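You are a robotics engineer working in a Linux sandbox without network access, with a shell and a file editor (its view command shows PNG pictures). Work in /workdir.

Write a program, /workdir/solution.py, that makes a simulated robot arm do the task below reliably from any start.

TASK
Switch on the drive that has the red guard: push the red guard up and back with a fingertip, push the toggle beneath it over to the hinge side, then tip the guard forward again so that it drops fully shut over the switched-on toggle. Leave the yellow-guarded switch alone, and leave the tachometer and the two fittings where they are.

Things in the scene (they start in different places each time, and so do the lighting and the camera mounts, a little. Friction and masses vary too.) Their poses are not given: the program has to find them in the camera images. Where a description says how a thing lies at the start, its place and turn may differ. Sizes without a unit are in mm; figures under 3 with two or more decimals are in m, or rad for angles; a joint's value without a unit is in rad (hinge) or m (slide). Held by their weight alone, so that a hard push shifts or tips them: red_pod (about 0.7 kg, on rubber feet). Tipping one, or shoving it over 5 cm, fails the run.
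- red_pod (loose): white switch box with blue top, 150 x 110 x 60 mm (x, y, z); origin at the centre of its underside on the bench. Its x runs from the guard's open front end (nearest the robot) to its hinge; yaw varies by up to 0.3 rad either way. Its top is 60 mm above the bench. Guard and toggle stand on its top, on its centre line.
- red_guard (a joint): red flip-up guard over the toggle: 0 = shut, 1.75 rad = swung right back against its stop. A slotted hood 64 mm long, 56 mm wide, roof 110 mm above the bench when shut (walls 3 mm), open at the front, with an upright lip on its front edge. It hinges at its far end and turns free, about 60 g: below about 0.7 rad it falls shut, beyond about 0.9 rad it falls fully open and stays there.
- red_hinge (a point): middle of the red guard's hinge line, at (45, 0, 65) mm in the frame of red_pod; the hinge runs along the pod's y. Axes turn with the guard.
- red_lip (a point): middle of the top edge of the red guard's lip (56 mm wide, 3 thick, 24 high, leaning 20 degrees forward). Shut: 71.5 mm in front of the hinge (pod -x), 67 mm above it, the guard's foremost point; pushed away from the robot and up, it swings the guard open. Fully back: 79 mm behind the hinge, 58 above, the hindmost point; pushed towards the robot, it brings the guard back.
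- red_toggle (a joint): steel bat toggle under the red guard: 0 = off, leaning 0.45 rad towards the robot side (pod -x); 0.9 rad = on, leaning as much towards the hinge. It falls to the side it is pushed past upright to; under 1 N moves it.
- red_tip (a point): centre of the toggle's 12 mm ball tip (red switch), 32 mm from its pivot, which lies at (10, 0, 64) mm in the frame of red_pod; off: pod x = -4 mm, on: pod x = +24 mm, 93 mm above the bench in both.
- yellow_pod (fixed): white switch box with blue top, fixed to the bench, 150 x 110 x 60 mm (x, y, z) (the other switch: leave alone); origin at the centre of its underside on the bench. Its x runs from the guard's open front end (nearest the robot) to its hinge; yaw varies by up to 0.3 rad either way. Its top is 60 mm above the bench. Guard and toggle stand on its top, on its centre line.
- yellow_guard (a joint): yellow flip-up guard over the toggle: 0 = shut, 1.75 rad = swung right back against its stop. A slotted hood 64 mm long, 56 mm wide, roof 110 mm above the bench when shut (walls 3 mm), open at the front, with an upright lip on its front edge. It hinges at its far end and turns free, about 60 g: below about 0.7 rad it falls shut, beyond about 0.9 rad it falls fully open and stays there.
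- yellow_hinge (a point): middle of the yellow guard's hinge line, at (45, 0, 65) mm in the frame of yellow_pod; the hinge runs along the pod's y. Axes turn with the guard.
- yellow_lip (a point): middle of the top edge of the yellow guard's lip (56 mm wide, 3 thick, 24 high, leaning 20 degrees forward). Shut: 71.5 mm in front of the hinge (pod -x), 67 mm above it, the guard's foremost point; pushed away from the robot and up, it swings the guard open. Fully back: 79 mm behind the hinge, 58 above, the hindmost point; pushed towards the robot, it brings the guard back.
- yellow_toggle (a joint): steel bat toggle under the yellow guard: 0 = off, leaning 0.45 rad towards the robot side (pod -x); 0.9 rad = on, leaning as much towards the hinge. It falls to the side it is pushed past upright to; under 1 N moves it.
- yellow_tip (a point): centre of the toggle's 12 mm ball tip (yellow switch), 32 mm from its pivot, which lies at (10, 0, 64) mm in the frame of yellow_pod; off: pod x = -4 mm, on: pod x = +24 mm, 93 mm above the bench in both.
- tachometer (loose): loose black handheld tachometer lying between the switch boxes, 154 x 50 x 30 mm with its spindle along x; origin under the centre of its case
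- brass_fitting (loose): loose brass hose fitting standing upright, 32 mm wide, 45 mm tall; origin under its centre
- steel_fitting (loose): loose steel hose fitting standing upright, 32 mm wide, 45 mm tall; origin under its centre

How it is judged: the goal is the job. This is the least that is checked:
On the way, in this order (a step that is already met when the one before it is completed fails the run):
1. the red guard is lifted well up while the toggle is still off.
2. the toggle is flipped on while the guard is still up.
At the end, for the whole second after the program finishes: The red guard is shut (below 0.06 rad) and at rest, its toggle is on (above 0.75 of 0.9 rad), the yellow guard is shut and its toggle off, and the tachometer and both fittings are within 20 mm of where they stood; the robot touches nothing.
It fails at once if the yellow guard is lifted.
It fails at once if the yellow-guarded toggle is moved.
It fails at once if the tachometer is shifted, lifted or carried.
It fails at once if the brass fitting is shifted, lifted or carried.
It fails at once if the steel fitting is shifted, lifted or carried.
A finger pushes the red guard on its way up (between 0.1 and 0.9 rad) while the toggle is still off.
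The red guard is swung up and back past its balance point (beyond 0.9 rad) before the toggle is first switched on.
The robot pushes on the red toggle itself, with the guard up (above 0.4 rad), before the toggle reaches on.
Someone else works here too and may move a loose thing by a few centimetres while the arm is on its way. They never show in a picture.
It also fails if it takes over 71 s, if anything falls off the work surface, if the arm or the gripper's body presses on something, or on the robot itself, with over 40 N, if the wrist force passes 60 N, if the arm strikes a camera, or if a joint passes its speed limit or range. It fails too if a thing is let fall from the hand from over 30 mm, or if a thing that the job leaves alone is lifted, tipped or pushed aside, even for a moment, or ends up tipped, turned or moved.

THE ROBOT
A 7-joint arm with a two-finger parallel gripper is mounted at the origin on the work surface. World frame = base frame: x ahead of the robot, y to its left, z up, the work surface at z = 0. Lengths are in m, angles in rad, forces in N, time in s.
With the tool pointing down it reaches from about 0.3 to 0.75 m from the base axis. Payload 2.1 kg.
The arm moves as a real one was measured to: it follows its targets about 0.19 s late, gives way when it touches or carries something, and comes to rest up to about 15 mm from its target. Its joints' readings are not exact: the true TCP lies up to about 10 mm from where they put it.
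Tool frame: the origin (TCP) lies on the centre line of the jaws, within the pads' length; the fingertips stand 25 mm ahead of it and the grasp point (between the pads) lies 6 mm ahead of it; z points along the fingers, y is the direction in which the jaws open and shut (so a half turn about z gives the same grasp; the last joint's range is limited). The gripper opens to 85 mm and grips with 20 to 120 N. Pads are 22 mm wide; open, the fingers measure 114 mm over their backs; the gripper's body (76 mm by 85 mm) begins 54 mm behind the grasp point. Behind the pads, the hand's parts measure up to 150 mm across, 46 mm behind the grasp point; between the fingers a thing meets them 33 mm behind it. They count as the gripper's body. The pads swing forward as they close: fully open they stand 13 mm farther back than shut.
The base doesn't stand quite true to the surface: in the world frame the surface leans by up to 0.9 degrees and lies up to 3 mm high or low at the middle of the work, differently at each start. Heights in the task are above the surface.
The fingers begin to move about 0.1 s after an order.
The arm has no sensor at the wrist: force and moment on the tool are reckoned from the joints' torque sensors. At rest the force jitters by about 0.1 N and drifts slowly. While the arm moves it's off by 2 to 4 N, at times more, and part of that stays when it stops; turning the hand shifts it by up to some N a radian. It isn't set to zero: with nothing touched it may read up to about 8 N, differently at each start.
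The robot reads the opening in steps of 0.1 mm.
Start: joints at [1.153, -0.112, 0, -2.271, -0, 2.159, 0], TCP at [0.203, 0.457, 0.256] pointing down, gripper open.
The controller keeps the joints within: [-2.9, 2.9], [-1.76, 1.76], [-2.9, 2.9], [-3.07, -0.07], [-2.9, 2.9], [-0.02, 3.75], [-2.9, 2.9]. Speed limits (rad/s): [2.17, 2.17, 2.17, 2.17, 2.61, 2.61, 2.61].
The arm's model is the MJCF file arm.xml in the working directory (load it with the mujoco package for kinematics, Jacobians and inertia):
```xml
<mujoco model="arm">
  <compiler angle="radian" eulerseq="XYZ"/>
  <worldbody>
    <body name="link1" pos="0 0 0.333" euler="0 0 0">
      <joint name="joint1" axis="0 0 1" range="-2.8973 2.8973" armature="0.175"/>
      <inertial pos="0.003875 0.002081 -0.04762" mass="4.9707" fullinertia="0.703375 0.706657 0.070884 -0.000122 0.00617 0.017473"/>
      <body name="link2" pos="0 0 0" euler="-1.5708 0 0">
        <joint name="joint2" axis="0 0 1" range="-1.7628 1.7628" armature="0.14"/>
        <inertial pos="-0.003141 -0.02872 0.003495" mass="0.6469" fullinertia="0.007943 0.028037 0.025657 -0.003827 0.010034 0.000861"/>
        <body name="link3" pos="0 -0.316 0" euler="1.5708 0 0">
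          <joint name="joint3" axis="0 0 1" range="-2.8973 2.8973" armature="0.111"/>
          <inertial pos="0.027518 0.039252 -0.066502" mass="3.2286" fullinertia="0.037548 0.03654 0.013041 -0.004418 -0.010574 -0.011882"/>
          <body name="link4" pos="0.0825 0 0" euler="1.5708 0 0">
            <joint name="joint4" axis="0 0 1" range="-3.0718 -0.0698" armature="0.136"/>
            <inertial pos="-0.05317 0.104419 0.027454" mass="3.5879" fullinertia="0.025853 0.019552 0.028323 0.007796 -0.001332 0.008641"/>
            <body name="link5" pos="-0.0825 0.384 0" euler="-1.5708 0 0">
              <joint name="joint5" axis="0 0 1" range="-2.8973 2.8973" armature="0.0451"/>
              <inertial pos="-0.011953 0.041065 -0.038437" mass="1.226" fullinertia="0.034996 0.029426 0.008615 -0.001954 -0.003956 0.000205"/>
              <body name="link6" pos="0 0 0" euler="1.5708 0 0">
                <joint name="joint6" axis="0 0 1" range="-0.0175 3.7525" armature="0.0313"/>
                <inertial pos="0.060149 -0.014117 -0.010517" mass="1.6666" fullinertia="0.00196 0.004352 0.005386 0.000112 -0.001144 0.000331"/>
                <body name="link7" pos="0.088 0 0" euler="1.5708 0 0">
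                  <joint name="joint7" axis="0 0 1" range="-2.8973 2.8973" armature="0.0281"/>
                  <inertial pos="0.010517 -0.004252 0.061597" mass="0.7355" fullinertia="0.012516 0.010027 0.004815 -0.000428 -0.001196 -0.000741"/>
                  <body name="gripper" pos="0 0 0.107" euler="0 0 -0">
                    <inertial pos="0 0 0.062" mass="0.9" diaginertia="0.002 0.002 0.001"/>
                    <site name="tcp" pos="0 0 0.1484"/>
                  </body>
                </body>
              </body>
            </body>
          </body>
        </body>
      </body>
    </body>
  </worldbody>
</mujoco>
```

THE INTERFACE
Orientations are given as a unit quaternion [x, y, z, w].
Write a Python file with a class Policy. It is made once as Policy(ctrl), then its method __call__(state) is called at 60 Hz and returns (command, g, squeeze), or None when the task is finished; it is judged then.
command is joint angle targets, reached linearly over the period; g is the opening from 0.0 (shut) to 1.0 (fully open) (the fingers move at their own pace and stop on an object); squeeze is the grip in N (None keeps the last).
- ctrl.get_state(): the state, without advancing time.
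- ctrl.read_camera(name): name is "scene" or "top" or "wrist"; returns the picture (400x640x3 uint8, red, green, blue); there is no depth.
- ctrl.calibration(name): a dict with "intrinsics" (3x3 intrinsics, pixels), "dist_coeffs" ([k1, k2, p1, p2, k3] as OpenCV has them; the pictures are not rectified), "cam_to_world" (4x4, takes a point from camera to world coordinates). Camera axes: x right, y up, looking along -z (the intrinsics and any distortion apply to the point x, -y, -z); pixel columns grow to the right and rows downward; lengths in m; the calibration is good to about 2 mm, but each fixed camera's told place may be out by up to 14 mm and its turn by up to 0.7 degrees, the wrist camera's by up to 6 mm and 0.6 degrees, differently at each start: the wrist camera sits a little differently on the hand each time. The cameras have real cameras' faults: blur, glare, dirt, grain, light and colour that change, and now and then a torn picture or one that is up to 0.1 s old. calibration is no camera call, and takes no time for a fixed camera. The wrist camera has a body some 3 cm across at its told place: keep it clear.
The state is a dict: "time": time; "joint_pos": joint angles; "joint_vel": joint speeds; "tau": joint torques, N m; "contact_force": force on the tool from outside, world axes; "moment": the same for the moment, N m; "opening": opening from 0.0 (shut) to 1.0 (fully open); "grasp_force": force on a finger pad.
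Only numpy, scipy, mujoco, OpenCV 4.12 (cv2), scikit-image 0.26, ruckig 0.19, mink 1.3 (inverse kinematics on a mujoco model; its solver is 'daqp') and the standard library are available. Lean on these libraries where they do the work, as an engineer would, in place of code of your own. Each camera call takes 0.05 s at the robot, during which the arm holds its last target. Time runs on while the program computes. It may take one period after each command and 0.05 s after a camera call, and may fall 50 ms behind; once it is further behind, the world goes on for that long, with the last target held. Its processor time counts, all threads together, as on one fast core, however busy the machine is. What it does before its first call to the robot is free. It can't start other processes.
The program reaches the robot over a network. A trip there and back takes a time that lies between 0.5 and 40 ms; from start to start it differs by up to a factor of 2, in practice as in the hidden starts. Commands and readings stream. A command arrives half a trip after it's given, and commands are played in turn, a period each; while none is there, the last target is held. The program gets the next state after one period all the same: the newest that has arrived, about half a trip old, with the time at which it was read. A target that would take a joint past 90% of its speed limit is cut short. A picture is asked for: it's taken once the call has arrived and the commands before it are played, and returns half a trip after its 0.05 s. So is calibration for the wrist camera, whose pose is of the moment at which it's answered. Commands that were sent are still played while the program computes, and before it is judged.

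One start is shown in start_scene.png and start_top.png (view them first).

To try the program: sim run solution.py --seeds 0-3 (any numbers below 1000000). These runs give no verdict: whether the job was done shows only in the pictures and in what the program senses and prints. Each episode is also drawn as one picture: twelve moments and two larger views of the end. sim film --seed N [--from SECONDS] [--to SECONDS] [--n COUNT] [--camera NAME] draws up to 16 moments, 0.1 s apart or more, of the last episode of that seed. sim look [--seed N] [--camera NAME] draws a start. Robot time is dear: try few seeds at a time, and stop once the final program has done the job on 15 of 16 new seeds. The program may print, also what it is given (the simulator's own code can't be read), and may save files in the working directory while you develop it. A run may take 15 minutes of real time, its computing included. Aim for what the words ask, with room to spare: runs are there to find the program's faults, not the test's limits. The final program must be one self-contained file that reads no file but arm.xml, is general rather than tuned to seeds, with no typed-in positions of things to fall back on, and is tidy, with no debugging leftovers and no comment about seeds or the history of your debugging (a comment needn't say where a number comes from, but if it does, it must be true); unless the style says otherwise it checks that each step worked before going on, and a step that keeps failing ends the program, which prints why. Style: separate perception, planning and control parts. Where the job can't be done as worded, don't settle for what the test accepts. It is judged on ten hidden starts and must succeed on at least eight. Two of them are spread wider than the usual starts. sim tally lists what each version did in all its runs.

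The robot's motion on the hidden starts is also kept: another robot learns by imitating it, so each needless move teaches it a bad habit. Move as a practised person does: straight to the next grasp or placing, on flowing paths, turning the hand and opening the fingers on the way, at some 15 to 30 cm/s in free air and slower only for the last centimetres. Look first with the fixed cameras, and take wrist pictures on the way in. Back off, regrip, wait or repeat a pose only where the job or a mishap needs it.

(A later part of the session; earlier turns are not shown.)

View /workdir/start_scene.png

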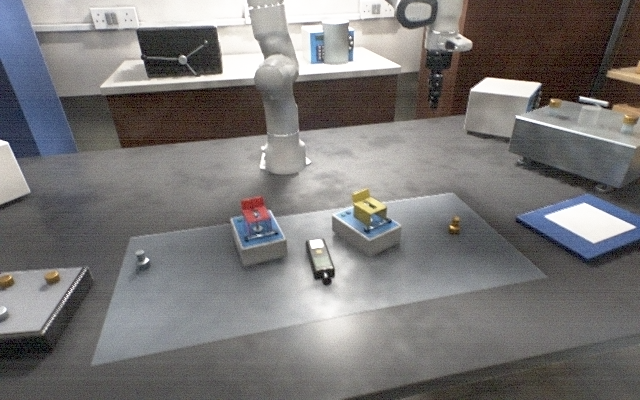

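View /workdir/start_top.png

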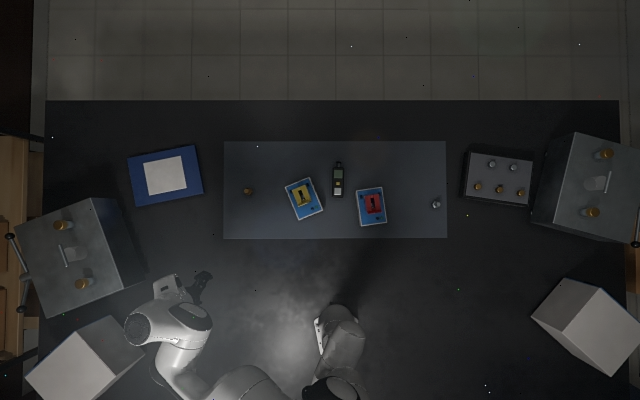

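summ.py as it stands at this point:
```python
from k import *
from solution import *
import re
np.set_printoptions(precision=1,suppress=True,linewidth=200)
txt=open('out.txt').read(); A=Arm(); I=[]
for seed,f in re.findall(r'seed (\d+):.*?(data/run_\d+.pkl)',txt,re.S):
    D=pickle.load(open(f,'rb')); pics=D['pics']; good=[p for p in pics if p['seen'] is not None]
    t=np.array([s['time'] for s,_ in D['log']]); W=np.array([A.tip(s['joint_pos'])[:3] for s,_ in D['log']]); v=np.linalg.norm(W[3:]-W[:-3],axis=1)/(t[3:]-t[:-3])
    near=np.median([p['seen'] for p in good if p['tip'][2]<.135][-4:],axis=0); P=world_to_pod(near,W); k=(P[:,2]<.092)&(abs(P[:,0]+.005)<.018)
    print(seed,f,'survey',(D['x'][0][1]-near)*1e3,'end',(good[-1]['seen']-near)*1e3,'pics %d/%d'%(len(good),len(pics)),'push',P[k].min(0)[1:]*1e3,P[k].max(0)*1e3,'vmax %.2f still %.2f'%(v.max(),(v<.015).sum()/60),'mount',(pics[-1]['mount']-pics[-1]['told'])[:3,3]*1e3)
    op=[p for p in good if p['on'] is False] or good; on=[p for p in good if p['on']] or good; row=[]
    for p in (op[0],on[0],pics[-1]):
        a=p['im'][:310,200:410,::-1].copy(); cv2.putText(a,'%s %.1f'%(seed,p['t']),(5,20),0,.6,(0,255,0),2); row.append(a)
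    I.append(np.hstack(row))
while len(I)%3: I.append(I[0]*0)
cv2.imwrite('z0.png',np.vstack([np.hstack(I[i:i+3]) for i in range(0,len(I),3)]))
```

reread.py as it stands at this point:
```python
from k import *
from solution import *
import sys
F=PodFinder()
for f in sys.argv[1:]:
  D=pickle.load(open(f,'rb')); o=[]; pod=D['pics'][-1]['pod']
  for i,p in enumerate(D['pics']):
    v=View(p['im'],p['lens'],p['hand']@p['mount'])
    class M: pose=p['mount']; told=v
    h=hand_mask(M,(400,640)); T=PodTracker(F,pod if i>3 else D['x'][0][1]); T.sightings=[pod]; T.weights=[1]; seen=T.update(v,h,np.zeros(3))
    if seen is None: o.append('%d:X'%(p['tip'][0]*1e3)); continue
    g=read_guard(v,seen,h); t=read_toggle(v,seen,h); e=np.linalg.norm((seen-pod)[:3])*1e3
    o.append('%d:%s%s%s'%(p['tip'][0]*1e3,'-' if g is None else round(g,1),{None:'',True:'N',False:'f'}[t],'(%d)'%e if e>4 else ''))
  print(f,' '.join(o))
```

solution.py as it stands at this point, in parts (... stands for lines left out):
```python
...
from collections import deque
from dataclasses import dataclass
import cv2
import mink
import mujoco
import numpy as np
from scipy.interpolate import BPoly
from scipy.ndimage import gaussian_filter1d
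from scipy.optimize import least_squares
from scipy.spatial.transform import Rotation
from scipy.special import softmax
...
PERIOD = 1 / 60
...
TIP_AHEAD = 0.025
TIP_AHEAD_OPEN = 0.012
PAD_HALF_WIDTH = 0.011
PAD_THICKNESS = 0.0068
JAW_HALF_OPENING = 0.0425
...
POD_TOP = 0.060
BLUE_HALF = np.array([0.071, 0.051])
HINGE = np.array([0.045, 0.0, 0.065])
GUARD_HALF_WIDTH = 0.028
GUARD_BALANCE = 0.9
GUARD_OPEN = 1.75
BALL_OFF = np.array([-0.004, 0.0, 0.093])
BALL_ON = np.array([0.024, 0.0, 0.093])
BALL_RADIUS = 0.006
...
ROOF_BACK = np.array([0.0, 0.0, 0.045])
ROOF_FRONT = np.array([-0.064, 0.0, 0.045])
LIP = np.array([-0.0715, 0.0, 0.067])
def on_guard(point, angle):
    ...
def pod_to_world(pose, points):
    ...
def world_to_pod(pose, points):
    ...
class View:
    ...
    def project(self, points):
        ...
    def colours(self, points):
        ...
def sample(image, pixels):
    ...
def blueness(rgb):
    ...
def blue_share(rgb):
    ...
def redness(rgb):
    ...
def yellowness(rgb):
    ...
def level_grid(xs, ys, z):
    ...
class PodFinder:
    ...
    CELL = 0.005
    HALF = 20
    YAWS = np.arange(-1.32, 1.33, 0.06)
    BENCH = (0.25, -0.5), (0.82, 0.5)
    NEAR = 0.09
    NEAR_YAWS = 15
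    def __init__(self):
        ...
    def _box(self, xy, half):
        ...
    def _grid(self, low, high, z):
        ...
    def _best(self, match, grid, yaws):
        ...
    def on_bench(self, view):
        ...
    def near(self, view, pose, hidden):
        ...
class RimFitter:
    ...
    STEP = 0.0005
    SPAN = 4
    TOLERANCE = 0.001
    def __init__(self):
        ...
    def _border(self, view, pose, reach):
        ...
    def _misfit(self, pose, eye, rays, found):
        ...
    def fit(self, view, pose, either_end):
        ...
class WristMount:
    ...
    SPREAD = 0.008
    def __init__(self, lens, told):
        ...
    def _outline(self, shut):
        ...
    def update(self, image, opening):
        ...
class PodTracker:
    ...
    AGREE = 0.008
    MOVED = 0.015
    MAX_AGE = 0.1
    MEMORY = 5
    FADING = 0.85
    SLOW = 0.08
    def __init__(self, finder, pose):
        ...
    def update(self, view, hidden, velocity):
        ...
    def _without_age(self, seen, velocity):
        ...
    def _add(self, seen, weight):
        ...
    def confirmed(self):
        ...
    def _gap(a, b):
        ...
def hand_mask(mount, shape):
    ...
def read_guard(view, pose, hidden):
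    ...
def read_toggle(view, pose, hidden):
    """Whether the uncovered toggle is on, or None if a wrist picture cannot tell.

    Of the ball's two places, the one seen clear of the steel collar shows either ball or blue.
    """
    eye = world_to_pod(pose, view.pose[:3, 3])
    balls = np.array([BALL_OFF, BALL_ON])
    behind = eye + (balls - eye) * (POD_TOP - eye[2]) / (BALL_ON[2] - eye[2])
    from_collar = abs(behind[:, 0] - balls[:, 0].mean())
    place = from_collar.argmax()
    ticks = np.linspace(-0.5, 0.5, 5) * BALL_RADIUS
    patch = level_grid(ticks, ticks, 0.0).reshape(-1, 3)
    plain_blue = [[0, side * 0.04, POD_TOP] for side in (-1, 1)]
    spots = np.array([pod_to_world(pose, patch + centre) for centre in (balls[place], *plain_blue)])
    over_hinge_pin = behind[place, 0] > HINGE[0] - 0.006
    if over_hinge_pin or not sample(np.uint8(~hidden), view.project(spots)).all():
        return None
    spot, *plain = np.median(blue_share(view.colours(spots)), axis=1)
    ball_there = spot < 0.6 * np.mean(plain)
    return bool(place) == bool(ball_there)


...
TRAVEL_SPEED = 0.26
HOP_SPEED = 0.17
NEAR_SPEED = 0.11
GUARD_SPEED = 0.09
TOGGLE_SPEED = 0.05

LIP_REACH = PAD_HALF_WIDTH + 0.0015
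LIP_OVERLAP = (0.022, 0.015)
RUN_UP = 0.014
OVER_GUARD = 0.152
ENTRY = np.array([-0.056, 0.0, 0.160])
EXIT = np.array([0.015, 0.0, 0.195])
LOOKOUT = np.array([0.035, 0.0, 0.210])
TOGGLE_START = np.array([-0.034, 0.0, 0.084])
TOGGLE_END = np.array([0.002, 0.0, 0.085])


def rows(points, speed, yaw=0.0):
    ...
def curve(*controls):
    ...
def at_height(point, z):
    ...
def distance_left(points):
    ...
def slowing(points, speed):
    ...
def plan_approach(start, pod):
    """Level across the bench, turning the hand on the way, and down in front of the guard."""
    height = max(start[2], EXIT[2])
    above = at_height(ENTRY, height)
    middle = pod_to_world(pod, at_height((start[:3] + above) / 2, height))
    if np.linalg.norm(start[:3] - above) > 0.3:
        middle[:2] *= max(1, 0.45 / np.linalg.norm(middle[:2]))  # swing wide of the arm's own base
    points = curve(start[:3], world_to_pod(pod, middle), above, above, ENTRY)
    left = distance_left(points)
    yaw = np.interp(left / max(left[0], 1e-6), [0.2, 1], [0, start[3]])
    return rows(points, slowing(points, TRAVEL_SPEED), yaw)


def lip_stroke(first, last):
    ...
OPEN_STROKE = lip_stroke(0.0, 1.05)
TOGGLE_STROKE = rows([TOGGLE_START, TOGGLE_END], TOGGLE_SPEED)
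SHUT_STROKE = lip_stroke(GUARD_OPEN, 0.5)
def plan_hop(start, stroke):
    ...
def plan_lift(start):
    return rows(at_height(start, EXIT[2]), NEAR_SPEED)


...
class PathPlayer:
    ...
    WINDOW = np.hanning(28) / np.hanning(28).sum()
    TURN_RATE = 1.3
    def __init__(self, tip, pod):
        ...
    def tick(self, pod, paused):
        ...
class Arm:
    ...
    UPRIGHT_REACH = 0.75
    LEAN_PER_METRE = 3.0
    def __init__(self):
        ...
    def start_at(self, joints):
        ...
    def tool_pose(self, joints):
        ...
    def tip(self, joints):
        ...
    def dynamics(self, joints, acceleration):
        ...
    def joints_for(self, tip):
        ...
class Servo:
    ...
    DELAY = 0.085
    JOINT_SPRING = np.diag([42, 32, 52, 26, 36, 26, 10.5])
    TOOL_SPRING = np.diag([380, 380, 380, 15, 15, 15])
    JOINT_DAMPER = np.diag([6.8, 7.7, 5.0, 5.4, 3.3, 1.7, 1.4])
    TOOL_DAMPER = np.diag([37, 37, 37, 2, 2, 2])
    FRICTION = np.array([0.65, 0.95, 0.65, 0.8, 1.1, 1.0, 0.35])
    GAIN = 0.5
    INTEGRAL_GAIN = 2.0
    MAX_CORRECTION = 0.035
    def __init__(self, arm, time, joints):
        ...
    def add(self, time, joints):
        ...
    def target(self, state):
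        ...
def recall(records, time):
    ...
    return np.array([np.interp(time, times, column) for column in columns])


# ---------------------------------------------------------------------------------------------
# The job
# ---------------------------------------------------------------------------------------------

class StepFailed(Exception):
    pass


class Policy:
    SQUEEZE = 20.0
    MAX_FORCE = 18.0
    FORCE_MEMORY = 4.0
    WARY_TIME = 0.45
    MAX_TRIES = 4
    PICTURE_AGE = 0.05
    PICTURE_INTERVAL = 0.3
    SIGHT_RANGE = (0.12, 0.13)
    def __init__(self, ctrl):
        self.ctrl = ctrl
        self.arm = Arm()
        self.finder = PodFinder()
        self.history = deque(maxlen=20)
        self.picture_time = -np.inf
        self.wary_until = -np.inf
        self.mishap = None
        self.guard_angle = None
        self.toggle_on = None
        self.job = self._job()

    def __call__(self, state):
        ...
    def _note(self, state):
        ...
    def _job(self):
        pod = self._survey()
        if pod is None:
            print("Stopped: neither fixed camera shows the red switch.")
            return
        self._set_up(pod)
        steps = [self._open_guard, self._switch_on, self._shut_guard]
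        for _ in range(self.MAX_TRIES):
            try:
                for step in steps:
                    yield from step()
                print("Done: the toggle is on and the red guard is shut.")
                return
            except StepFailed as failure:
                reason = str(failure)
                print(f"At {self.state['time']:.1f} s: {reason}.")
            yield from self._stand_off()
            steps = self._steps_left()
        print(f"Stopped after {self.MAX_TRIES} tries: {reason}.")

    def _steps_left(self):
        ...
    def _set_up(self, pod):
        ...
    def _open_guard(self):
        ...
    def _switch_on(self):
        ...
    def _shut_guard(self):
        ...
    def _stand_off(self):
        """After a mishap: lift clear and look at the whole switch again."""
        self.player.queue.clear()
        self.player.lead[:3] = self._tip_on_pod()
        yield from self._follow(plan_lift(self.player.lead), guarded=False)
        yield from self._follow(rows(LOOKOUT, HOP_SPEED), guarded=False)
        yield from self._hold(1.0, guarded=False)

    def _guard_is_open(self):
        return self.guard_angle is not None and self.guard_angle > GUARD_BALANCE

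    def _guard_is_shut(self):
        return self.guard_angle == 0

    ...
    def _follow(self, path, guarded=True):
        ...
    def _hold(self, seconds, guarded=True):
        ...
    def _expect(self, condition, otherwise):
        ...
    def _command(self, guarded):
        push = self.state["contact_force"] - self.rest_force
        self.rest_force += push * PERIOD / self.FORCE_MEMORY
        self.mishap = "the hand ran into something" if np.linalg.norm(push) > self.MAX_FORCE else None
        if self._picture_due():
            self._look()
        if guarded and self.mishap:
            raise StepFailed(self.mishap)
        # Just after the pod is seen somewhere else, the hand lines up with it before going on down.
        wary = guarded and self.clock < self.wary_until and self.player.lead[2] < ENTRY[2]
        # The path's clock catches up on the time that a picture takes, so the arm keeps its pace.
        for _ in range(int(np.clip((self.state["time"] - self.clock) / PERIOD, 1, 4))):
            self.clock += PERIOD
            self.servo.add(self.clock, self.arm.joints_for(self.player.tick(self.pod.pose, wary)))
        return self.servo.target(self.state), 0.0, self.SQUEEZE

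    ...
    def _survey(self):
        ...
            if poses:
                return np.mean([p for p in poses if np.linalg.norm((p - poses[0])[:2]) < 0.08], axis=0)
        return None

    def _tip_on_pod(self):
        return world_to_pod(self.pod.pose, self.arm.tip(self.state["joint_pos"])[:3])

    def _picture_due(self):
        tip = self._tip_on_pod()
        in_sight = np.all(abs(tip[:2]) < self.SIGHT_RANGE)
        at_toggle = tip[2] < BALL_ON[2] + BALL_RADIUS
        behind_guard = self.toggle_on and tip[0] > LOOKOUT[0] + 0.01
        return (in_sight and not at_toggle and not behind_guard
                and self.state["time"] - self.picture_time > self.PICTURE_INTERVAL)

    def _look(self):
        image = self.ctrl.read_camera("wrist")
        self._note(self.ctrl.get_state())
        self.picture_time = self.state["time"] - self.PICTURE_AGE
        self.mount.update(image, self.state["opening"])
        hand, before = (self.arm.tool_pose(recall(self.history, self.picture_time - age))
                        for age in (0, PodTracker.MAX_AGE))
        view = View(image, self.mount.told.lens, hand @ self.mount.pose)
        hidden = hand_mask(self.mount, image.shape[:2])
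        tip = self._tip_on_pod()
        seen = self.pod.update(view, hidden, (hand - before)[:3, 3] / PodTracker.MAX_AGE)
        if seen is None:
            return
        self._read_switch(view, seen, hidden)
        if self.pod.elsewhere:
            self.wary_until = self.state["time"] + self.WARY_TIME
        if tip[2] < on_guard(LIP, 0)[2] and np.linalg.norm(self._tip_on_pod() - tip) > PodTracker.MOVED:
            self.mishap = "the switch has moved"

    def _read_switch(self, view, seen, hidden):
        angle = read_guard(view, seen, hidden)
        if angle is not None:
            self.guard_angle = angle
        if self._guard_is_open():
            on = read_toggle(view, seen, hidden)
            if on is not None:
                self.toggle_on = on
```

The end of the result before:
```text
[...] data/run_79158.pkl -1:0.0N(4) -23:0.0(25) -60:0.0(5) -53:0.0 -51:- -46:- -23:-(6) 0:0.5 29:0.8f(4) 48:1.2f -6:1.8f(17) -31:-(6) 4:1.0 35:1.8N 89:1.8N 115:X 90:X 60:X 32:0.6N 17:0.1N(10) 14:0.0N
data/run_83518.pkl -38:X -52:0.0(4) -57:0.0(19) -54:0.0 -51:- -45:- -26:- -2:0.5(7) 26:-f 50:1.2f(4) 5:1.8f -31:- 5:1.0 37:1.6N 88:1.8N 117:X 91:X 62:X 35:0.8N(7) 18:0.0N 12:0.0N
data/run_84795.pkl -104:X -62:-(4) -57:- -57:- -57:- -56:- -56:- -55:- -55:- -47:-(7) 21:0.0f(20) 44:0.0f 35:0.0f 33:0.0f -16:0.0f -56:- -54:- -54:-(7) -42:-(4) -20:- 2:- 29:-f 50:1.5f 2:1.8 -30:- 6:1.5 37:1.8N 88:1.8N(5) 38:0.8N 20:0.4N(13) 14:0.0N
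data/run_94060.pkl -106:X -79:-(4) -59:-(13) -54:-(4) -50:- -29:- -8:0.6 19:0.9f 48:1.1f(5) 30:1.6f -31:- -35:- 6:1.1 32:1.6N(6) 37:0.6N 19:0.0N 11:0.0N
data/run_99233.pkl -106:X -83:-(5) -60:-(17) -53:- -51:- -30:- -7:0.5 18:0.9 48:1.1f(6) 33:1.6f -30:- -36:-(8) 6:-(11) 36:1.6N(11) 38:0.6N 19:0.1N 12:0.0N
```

```bash
cd /workdir; python - <<'E'
s=open('solution.py').read()
a=s.index("        angle = read_guard(view, seen")
s=s[:a]+'''        angle = read_guard(view, seen, hidden)
        if angle is None:
            return
        self.guard_angle = angle
        on = read_toggle(view, seen, hidden) if self._guard_is_open() else None
        if on is not None:
            self.toggle_on = on
'''
open('solution.py','w').write(s)
E
mk(){ cat solution.py logger.txt > inj.py; cat >> inj.py <<E
SH=[np.array($1)]; _V=View
def View(im,lens,pose):
    if im is not None: pose=pose.copy(); pose[:3,3]+=SH[0]
    return _V(im,lens,pose)
_Q=Policy
class Policy(_Q):
    n=0
    def __call__(s,st):
        if s.arm.tip(st['joint_pos'])[2]<$2: SH[0]=0
        return super().__call__(st)
    def _stand_off(s):
        if s.n==0: TOGGLE_STROKE[1,0]=TOGGLE_END[0]
        else: SHUT_STROKE[:,1]=0
        s.n+=1; yield from super()._stand_off()
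$3
E
sim run inj.py --seeds $4 | tee -a out.txt; }
: > out.txt
mk "[.04,.02,0]" .18 "" 23
mk "[-.03,.03,0]" .125 "" 28
mk "[0,0,0]" 0 "TOGGLE_STROKE[1,0]=-.03; SHUT_STROKE[:,1]=.06" 4
python summ.py; cp z0.png z2.png; for f in $(grep -o 'data/run.*pkl' out.txt); do python show.py $f | head -14; cp z1.png ${f%.pkl}_1.png; done; python -c "
import cv2,re,numpy as np
cv2.imwrite('z1.png',np.hstack([cv2.resize(cv2.imread(f+'_1.png'),None,fx=.5,fy=.5,interpolation=3) for f in re.findall(r'data/run_\d+',open('out.txt').read())]))"
```

View /workdir/z1.png

View /workdir/z2.png

```text
seed 23: ran (12.52 s, 0.21 s of it while the program computed)
  peaks (forces smoothed over 0.04 s; joint_speed as a share of its limit): {'wrist_N': 6.5, 'joint_speed': 0.37}
  printed:
    Done: the toggle is on and the red guard is shut.
    data/run_84795.pkl
seed 23 drawn, picture: /workdir/pics/film_20_23.png
1 run
seed 28: ran (13.11 s, 0.24 s of it while the program computed)
  peaks (forces smoothed over 0.04 s; joint_speed as a share of its limit): {'wrist_N': 6.97, 'joint_speed': 0.3}
  printed:
    Done: the toggle is on and the red guard is shut.
    data/run_73207.pkl
seed 28 drawn, picture: /workdir/pics/film_21_28.png
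1 run
seed 4: ran (24.72 s, 0.34 s of it while the program computed)
  peaks (forces smoothed over 0.04 s; joint_speed as a share of its limit): {'wrist_N': 3.0, 'joint_speed': 0.52}
  printed:
    At 7.4 s: the toggle is still off.
    At 18.2 s: the guard is not seen to be shut.
    Done: the toggle is on and the red guard is shut.
    data/run_74960.pkl
seed 4 drawn, picture: /workdir/pics/film_22_4.png
1 run
23 data/run_84795.pkl survey [28.5 18.8  0.  10.4] end [ 1.3  1.9 -2.   3.9] pics 18/18 push [ 1.6 84. ] [ 1.2  3.2 90.4] vmax 0.28 still 0.42 mount [-2.4  0.   5.9]
28 data/run_73207.pkl survey [-60.3  59.1  -1.3  34.3] end [ 3.7 -0.6  0.7 -8.7] pics 21/22 push [ 0.4 82.8] [ 5.7  1.3 90.9] vmax 0.28 still 0.67 mount [ 1.5 -3.2 -1. ]
4 data/run_74960.pkl survey [-23.4  -0.4  -0.4   9.5] end [ 0.8  1.4 -0.8  0.8] pics 45/46 push [ 1.1 83. ] [ 2.4  2.5 90.7] vmax 0.27 still 3.40 mount [ 0.  -0.8 -2.4]
2.12 tip [-118.8   -2.8  230.7] seen [ 587.3  142.1   -8.5 -650.3] mount [-2.4  0.   6. ] 0.5 None
2.46 tip [-65.5  -2.  197.7] seen [ 587.   144.2   -6.3 -651.2] mount [-2.4  0.   5.8] 0.0 None
2.79 tip [-34.3  40.8 154.6] seen [ 544.8  125.4   -3.  -646.1] mount [-2.4  0.   5.9] 0.0 None
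3.12 tip [-46.7  17.1 139.2] seen [ 545.4  123.9   -2.2 -654.8] mount [-2.4  0.   5.9] 0.125 None
3.44 tip [-58.7  -4.  131.3] seen [ 547.   125.5   -1.1 -643. ] mount [-2.4  0.   5.9] 0.125 None
3.77 tip [-57.1  -2.4 111.2] seen [ 546.6  125.7   -0.6 -637.9] mount [-2.4  0.   5.9] 0.125 None
4.09 tip [-40.9  -0.1 106.4] seen [ 546.4  125.9    0.1 -638.2] mount [-2.4  0.   5.9] 0.125 None
4.42 tip [-20.7   0.5 127.6] seen [ 546.6  126.2   -0.6 -640.5] mount [-2.4  0.   5.8] 0.125 None
4.76 tip [  5.   -0.6 144.1] seen [ 547.6  127.    -0.7 -638.8] mount [-2.4  0.   5.9] 0.125 None
5.08 tip [ 34.2  -0.4 148.7] seen [ 547.8  127.7   -0.  -637. ] mount [-2.4  0.   5.8] 0.125 None
5.41 tip [ 50.4  -0.8 147.9] seen [ 547.7  129.3    0.9 -638. ] mount [-2.4  0.   5.9] 1.625 False
5.73 tip [ -2.5   1.  151.5] seen [ 547.5  127.5    0.  -636.9] mount [-2.4  0.   5.8] 1.75 False
6.07 tip [-31.3  -2.3 120.9] seen [ 547.4  126.1   -0.1 -640.3] mount [-2.4  0.   5.9] 1.75 False
7.52 tip [  6.3   1.2 113.1] seen [ 545.8  127.4    0.3 -641.9] mount [-2.4  0.   5.9] 1.0 None
1.82 tip [-125.8   30.3  228.2] seen [ 487.7  151.6   -4.6 -461.3] mount [ 1.5 -3.2 -1. ] None None
2.14 tip [-68.6   6.  202. ] seen [ 487.8  151.2   -4.  -474.9] mount [ 1.5 -3.2 -1. ] None None
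2.48 tip [-54.1  -2.3 161.2] seen [ 486.7  155.1   -3.6 -470.2] mount [ 1.5 -3.2 -1. ] None None
2.81 tip [-56.8   1.4 127.1] seen [ 487.5  154.2   -0.9 -466.5] mount [ 1.5 -3.2 -1. ] None None
3.14 tip [-51.9   0.5  98.8] seen None mount [ 1.5 -3.2 -1. ] None None
3.47 tip [-29.2   2.  120.8] seen [ 510.5  127.5   -7.6 -461.7] mount [ 1.5 -3.2 -1. ] None None
3.79 tip [-50.3  12.5 132.4] seen [ 514.3  128.1   -1.6 -460.1] mount [ 1.5 -3.2 -1. ] None None
4.1 tip [-25.    2.9 134.4] seen [ 515.4  129.2    1.9 -447.2] mount [ 1.5 -3.2 -1.1] None None
4.42 tip [-37.2   6.2 132.8] seen [ 531.8  112.8    0.8 -447.8] mount [ 1.5 -3.2 -1. ] None None
4.75 tip [-14.7   3.5 139.6] seen [ 532.4  112.3   -1.5 -461.7] mount [ 1.5 -3.2 -1. ] None None
5.08 tip [ -6.6  -1.4 136.9] seen [ 539.   109.     1.7 -459.4] mount [ 1.5 -3.2 -1. ] None None
5.42 tip [  3.4   0.3 143.7] seen [ 536.2  110.     0.1 -463.5] mount [ 1.5 -3.2 -1. ] None None
5.75 tip [ 39.7   0.3 148.3] seen [ 536.7  111.3    2.6 -463.2] mount [ 1.5 -3.2 -1. ] 1.125 True
6.12 tip [ 30.5   2.8 150.3] seen [ 537.8  111.3    2.7 -462.7] mount [ 1.5 -3.2 -1. ] 1.75 False
1.91 tip [-104.9   23.6  225.1] seen None mount [ 0.  -0.8 -2.4] None None
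2.22 tip [-91.1   2.2 203.7] seen [600.8 284.7  -1.1 -72.7] mount [ 0.  -0.8 -2.4] None None
2.54 tip [-62.8  -1.2 162.7] seen [600.1 285.   -0.  -71.9] mount [ 0.  -0.8 -2.4] None None
2.87 tip [-53.5   0.2 126.2] seen [599.2 285.1   0.7 -70.3] mount [ 0.  -0.8 -2.5] None None
3.19 tip [-52.4   0.5 100. ] seen [598.9 285.    0.7 -69.4] mount [ 0.  -0.8 -2.4] None None
3.52 tip [-30.4   0.3 120.2] seen [598.6 285.4   1.  -69.5] mount [ 0.  -0.8 -2.4] 0.125 None
3.84 tip [ -9.6  -0.3 136. ] seen [598.6 285.9   0.5 -69.6] mount [ 0.  -0.8 -2.4] 0.5 None
4.17 tip [ 19.2  -0.8 148. ] seen [598.7 286.3   0.5 -70.5] mount [ 0.  -0.8 -2.4] 0.625 None
4.51 tip [ 48.1  -0.  147.5] seen [598.6 287.1   0.3 -69.3] mount [ 0.  -0.8 -2.4] 1.25 False
4.84 tip [ 26.7   4.8 152.4] seen [598.8 286.9   0.  -69.2] mount [ 0.  -0.8 -2.4] 1.625 False
5.17 tip [-31.3  -0.6 136.9] seen [599.4 285.5  -0.4 -69.9] mount [ 0.  -0.8 -2.4] 1.625 False
5.51 tip [-34.3  -2.5  93.2] seen [598.7 285.4   0.3 -70.1] mount [ 0.  -0.8 -2.4] 1.625 False
6.03 tip [-26.9   2.8 107.4] seen [598.3 285.4   0.4 -68.3] mount [ 0.  -0.8 -2.4] 1.625 None
6.36 tip [ -0.8   8.5 146.8] seen [598.5 285.9  -0.3 -69. ] mount [ 0.  -0.8 -2.4] 1.25 None
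```

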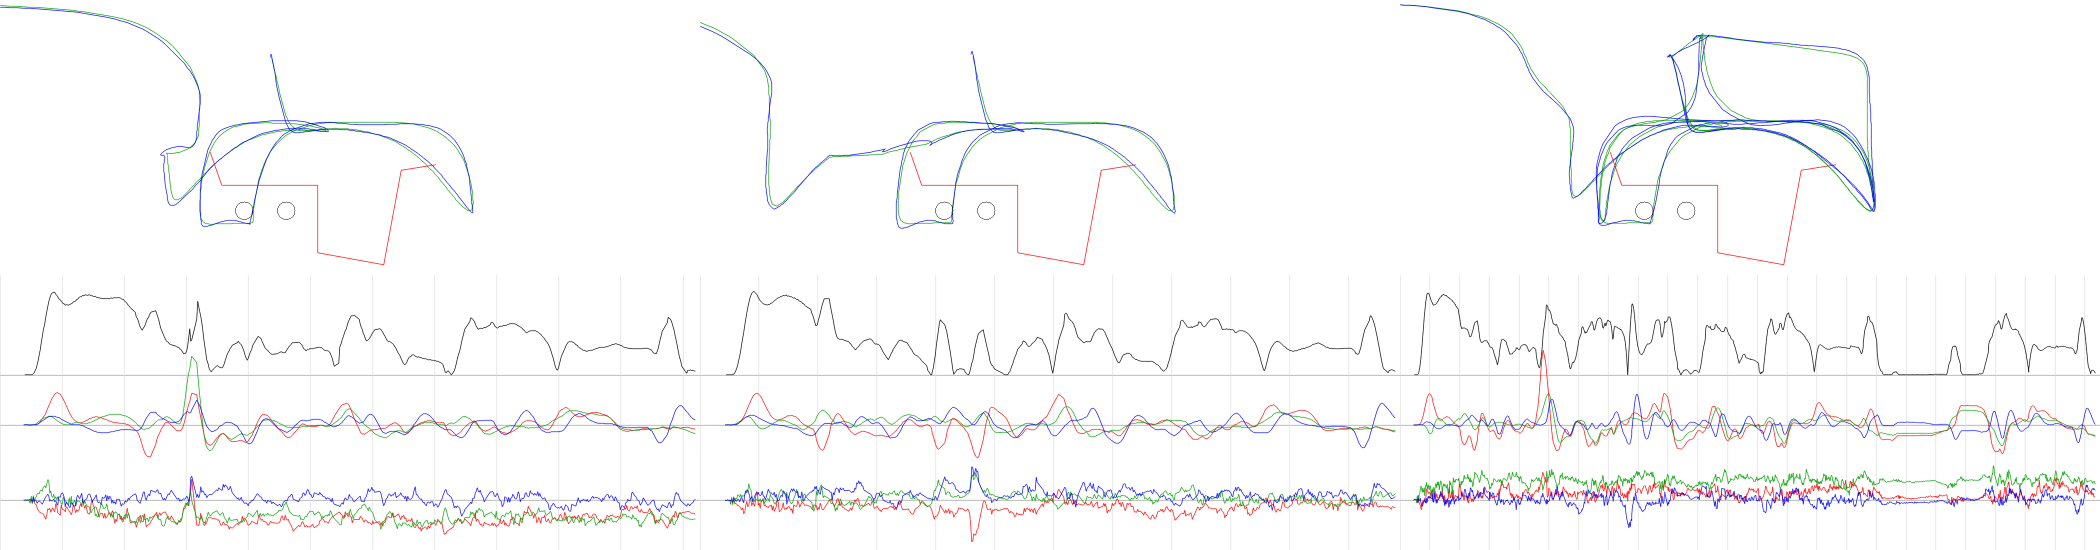

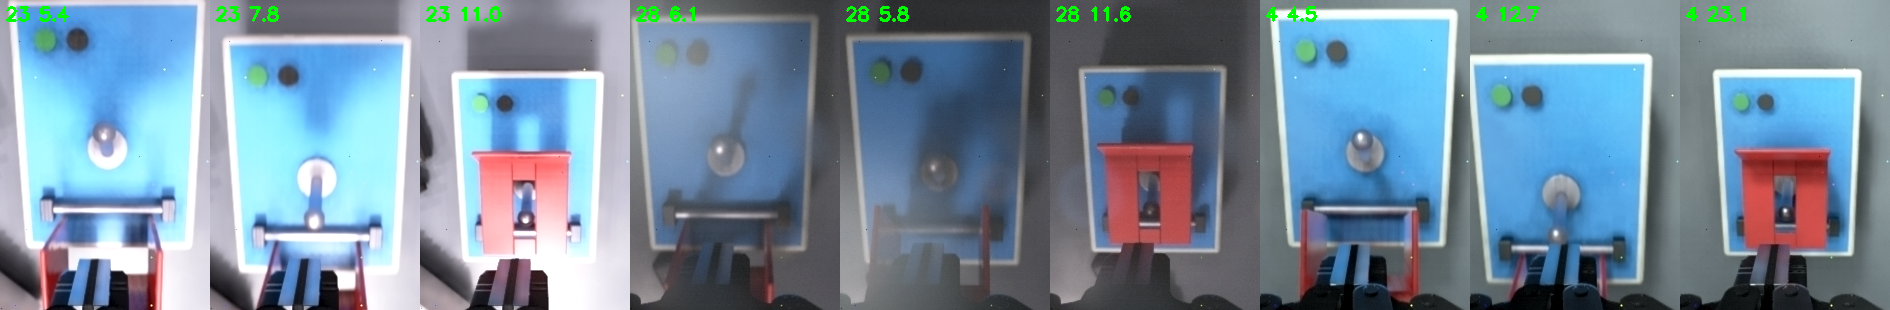

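```bash
cd /workdir; python - <<'E'
s=open('solution.py').read()
def rep(a,b):
    global s
    assert a in s,a
    s=s.replace(a,b)
rep("plain_blue = [[0, side * 0.04, POD_TOP] for side in (-1, 1)]","plain_blue = [behind[place] + [0, side * 0.016, 0] for side in (-1, 1)]")
rep('''class StepFailed(Exception):
    pass
''','''class StepFailed(Exception):
    """A step did not have its effect."""


class PodMoved(StepFailed):
    """The pod is not where it was, and the fingers are too low to follow it sideways."""
''')
rep('''                reason = str(failure)
                print(f"At {self.state['time']:.1f} s: {reason}.")
            yield from self._stand_off()
''','''                reason = failure
                print(f"At {self.state['time']:.1f} s: {reason}.")
            yield from self._stand_off(look_again=not isinstance(reason, PodMoved))
''')
a=s.index("    def _stand_off"); b=s.index("    def _guard_is_open")
s=s[:a]+'''    def _stand_off(self, look_again):
        """After a mishap: lift clear and, if its state is in doubt, look at the whole switch."""
        self.player.queue.clear()
        self.player.lead[:3] = self._tip_on_pod()
        yield from self._follow(plan_lift(self.player.lead), guarded=False)
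        if look_again:
            yield from self._follow(rows(LOOKOUT, HOP_SPEED), guarded=False)
            yield from self._hold(0.8, guarded=False)

'''+s[b:]
rep("rows(at_height(start, EXIT[2]), NEAR_SPEED)","rows(at_height(start, max(start[2], CLEAR_OF_LIP)), HOP_SPEED)")
rep("OVER_GUARD = 0.152\n","OVER_GUARD = 0.152\nCLEAR_OF_LIP = 0.180\n")
rep("height = max(start[2], EXIT[2])","height = max(start[2], CLEAR_OF_LIP)")
rep('''        self.mishap = "the hand ran into something" if np.linalg.norm(push) > self.MAX_FORCE else None
        if self._picture_due():
            self._look()
        if guarded and self.mishap:
            raise StepFailed(self.mishap)
''','''        if guarded and np.linalg.norm(push) > self.MAX_FORCE:
            raise StepFailed("the hand ran into something")
        tip = self._tip_on_pod()
        if self._picture_due(tip):
            self._look()
            shift = np.linalg.norm((self._tip_on_pod() - tip)[:2])
            if guarded and shift > PodTracker.MOVED and tip[2] < OVER_GUARD + 0.004:
                raise PodMoved("the switch has moved")
''')
rep("        self.mishap = None\n","")
rep('''        if tip[2] < on_guard(LIP, 0)[2] and np.linalg.norm(self._tip_on_pod() - tip) > PodTracker.MOVED:
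            self.mishap = "the switch has moved"
''','')
rep("        tip = self._tip_on_pod()\n        seen =","        seen =")
rep("    def _picture_due(self):\n        tip = self._tip_on_pod()\n","    def _picture_due(self, tip):\n")
rep('''        return (in_sight and not at_toggle and not behind_guard
                and self.state["time"] - self.picture_time > self.PICTURE_INTERVAL)
''','''        since = self.state["time"] - self.picture_time
        if self.pod.elsewhere:
            return in_sight and since > self.PICTURE_INTERVAL / 2
        return in_sight and not at_toggle and not behind_guard and since > self.PICTURE_INTERVAL
''')
rep("at_toggle = tip[2] < BALL_ON[2] + BALL_RADIUS","at_toggle = self._guard_is_open() and tip[2] < BALL_ON[2] + BALL_RADIUS")
open('solution.py','w').write(s)
open('soltmp.py','w').write(s.replace("    ball_there =","    RR.append(round(float(spot/np.mean(plain)),2))\n    ball_there =")+"\nRR=[]\n")
r=open('reread.py').read().replace("from solution","from soltmp").replace("t=read_toggle(v,seen,h)","t=read_toggle(v,seen,h) if g and g>.9 else None").replace("print(f,' '.join(o))","print(f,' '.join(x for x in o if 'N' in x or 'f' in x))")+"print(sorted(RR))\n"
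open('t3.py','w').write(r)
E
python t3.py data/run*.pkl
mk(){ cat solution.py logger.txt > inj.py; cat >> inj.py <<E
SH=[np.array($1)]; _V=View
def View(im,lens,pose):
    if im is not None: pose=pose.copy(); pose[:3,3]+=SH[0]
    return _V(im,lens,pose)
_Q=Policy
class Policy(_Q):
    def __call__(s,st):
        if s.arm.tip(st['joint_pos'])[2]<$2: SH[0]=0
        return super().__call__(st)
E
sim run inj.py --seeds $3 | tee -a out.txt; }
: > out.txt
mk "[.04,.02,0]" .18 23
mk "[-.03,.03,0]" .125 28
python summ.py; for f in $(grep -o 'data/run.*pkl' out.txt); do python show.py $f | head -16; done
```

```text
data/run_12077.pkl 50:1.2f(5) 7:1.6f(13) 33:1.8N 91:1.8N
data/run_27945.pkl 51:1.2f(4) 5:1.6f 33:1.8N
data/run_55758.pkl 47:1.1f 28:1.6f 91:1.8N(14)
data/run_64215.pkl 46:1.1f 27:1.6f 37:1.6N 87:1.8N 88:1.4N(8) 59:1.0N(6)
data/run_73207.pkl 39:1.1f 30:1.8f 84:1.8N(6)
data/run_73649.pkl 45:1.1f 27:1.6f 34:1.8N 88:1.8N
data/run_74960.pkl 48:1.2f 26:1.6f 52:1.8f 105:1.8f 65:1.8f 30:1.8f(6) 30:1.8f 33:1.8f 33:1.8f 15:1.6f(10) 30:1.8N(6) 38:1.8N 24:1.8N 15:1.6N 11:1.6N 12:1.6N 12:1.8N 12:1.8N 12:1.8N 12:1.8N 13:1.6N 18:1.8N 38:1.8N 38:1.8N 39:1.8N 36:1.8N(4) 48:1.6N
data/run_79158.pkl 48:1.2f -6:1.8f(17) 35:1.8N 89:1.8N
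data/run_83518.pkl 50:1.2f(4) 5:1.8f 37:1.6N 88:1.8N
data/run_84795.pkl 50:1.6f 40:1.8N
data/run_94060.pkl 48:1.1f(5) 30:1.6f 32:1.6N(6)
data/run_99233.pkl 48:1.1f(6) 33:1.6f 36:1.6N(11)
[0.0, 0.0, 0.02, 0.04, 0.05, 0.09, 0.09, 0.16, 0.17, 0.18, 0.18, 0.18, 0.21, 0.22, 0.22, 0.23, 0.23, 0.23, 0.23, 0.23, 0.24, 0.24, 0.24, 0.25, 0.25, 0.25, 0.25, 0.26, 0.27, 0.27, 0.28, 0.28, 0.28, 0.29, 0.29, 0.78, 0.98, 0.98, 0.99, 0.99, 1.0, 1.0, 1.0, 1.0, 1.0, 1.0, 1.0, 1.0, 1.0, 1.01, 1.01, 1.01, 1.01, 1.01, 1.01, 1.01, 1.02, 1.02, 1.02, 1.03, 1.03, 1.03, 1.04, 1.04, 1.07, 1.1]
seed 23: ran (12.5 s, 0.21 s of it while the program computed)
  peaks (forces smoothed over 0.04 s; joint_speed as a share of its limit): {'wrist_N': 6.19, 'joint_speed': 0.34}
  printed:
    Done: the toggle is on and the red guard is shut.
    data/run_84795.pkl
seed 23 drawn, picture: /workdir/pics/film_23_23.png
1 run
seed 28: ran (13.47 s, 0.15 s of it while the program computed)
  peaks (forces smoothed over 0.04 s; joint_speed as a share of its limit): {'wrist_N': 3.1, 'joint_speed': 0.3}
  printed:
    At 3.6 s: the switch has moved.
    Done: the toggle is on and the red guard is shut.
    data/run_73207.pkl
seed 28 drawn, picture: /workdir/pics/film_24_28.png
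1 run
23 data/run_84795.pkl survey [ 29.9  17.7   0.5 -11. ] end [ 1.4  1.8 -0.7  4.2] pics 19/19 push [ 1.6 84.2] [ 1.1  3.1 90.7] vmax 0.28 still 0.57 mount [-2.5  0.   6. ]
28 data/run_73207.pkl survey [-43.4  43.6  -1.8  36.1] end [-0.   2.   0.3 -0.8] pics 22/23 push [ 1.3 84.1] [ 2.1  2.2 90.5] vmax 0.28 still 0.30 mount [ 1.4 -3.2 -1.2]
2.12 tip [-118.8   -2.8  230.7] seen [ 587.3  142.1   -8.5 -650.3] mount [-2.4  0.   6. ] 0.5 None
2.46 tip [-65.5  -2.  197.7] seen [ 587.   144.2   -6.3 -651.2] mount [-2.4  0.   5.8] 0.0 None
2.79 tip [-34.3  40.8 154.6] seen [ 544.8  125.4   -3.  -646.1] mount [-2.4  0.   5.9] 0.0 None
2.97 tip [-35.7  38.  140.1] seen [ 544.7  125.6   -2.  -642.3] mount [-2.4  0.   5.9] 0.0 None
3.29 tip [-57.8  -2.8 133.8] seen [ 545.7  125.8   -5.9 -617.2] mount [-2.4  0.   6. ] 0.0 None
3.62 tip [-58.9  -3.9 128.4] seen [ 545.5  126.4   -1.3 -620.2] mount [-2.4  0.   5.9] 0.0 None
3.94 tip [-53.5  -2.4  99.3] seen [ 545.4  126.4   -1.4 -613.3] mount [-2.4  0.   5.9] 0.0 None
4.28 tip [-31.5   0.4 117.8] seen [ 544.9  127.2   -0.7 -619.7] mount [-2.4  0.   5.9] 0.0 None
4.61 tip [-10.6  -0.9 136.6] seen [ 546.   127.6   -0.9 -616.7] mount [-2.4  0.   5.9] 0.0 None
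4.93 tip [ 17.8  -1.  146.8] seen [ 545.7  128.9   -0.2 -615.5] mount [-2.4  0.   5.8] 0.0 None
5.26 tip [ 47.6  -2.3 146.5] seen [ 546.1  129.7    0.6 -618.1] mount [-2.4  0.   5.9] 1.25 False
5.58 tip [ 22.7   3.1 152.3] seen [ 546.3  129.1    0.2 -618.9] mount [-2.4  0.   5.9] 1.75 False
5.92 tip [-26.3  -1.7 139. ] seen [ 546.4  127.2   -2.1 -619.5] mount [-2.4  0.   5.9] 1.625 False
6.25 tip [-33.2  -1.5  96.3] seen [ 545.3  127.5   -0.4 -618.2] mount [-2.4  0.   5.9] 1.625 False
7.48 tip [  4.9   1.8 108.7] seen [ 544.4  128.5    0.  -620.7] mount [-2.5  0.   5.9] 1.625 None
7.8 tip [ 34.6  -1.9 149.9] seen [ 546.1  129.2    0.4 -619.7] mount [-2.5  0.   6. ] 1.75 True
1.73 tip [-125.9   30.   228.1] seen [ 487.8  151.6   -4.5 -463.5] mount [ 1.4 -3.2 -1.1] None None
2.05 tip [-68.8   4.7 201.5] seen [ 489.2  153.5   -3.5 -458.2] mount [ 1.4 -3.2 -1.1] None None
2.38 tip [-53.8  -1.6 161. ] seen [ 487.2  156.2   -3.1 -461.6] mount [ 1.4 -3.2 -1.1] None None
2.72 tip [-56.3   1.9 127.3] seen [ 487.4  154.6   -3.2 -466.7] mount [ 1.4 -3.2 -1.1] None None
3.05 tip [-51.8   0.7  98.9] seen None mount [ 1.4 -3.2 -1.1] None None
3.38 tip [-29.    2.  120.8] seen [ 513.3  126.2   -4.2 -461.9] mount [ 1.4 -3.2 -1.1] None None
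3.55 tip [-53.7  14.  131.9] seen [ 512.6  128.2   -4.8 -459.3] mount [ 1.4 -3.2 -1.2] None None
3.73 tip [-51.1  13.6 133. ] seen [ 514.6  127.8   -1.  -458.6] mount [ 1.4 -3.2 -1.2] None None
4.03 tip [-54.6  13.2 170.5] seen [ 517.8  126.    -0.8 -457.2] mount [ 1.4 -3.2 -1.2] None None
4.36 tip [-57.6  -1.9 156.2] seen [ 518.4  126.2    0.6 -456.7] mount [ 1.4 -3.2 -1.1] None None
4.69 tip [-58.6   0.6 120.2] seen [ 518.5  125.8   -0.  -458.1] mount [ 1.4 -3.2 -1.2] None None
5.03 tip [-48.5  -1.6 100.7] seen [ 519.3  124.5    2.3 -456.8] mount [ 1.4 -3.2 -1.2] None None
5.36 tip [-24.5   0.8 123.3] seen [ 517.4  126.6    1.1 -455.9] mount [ 1.4 -3.2 -1.2] None None
5.69 tip [ -0.7  -0.7 141. ] seen [ 518.6  126.9    1.8 -454. ] mount [ 1.4 -3.2 -1.1] None None
6.03 tip [ 28.9  -0.6 148.3] seen [ 519.1  127.8    2.9 -458.5] mount [ 1.4 -3.2 -1.1] 1.0 False
6.35 tip [ 52.   -0.4 148.1] seen [ 518.8  128.6    1.9 -456.7] mount [ 1.4 -3.2 -1.2] 1.5 False
```

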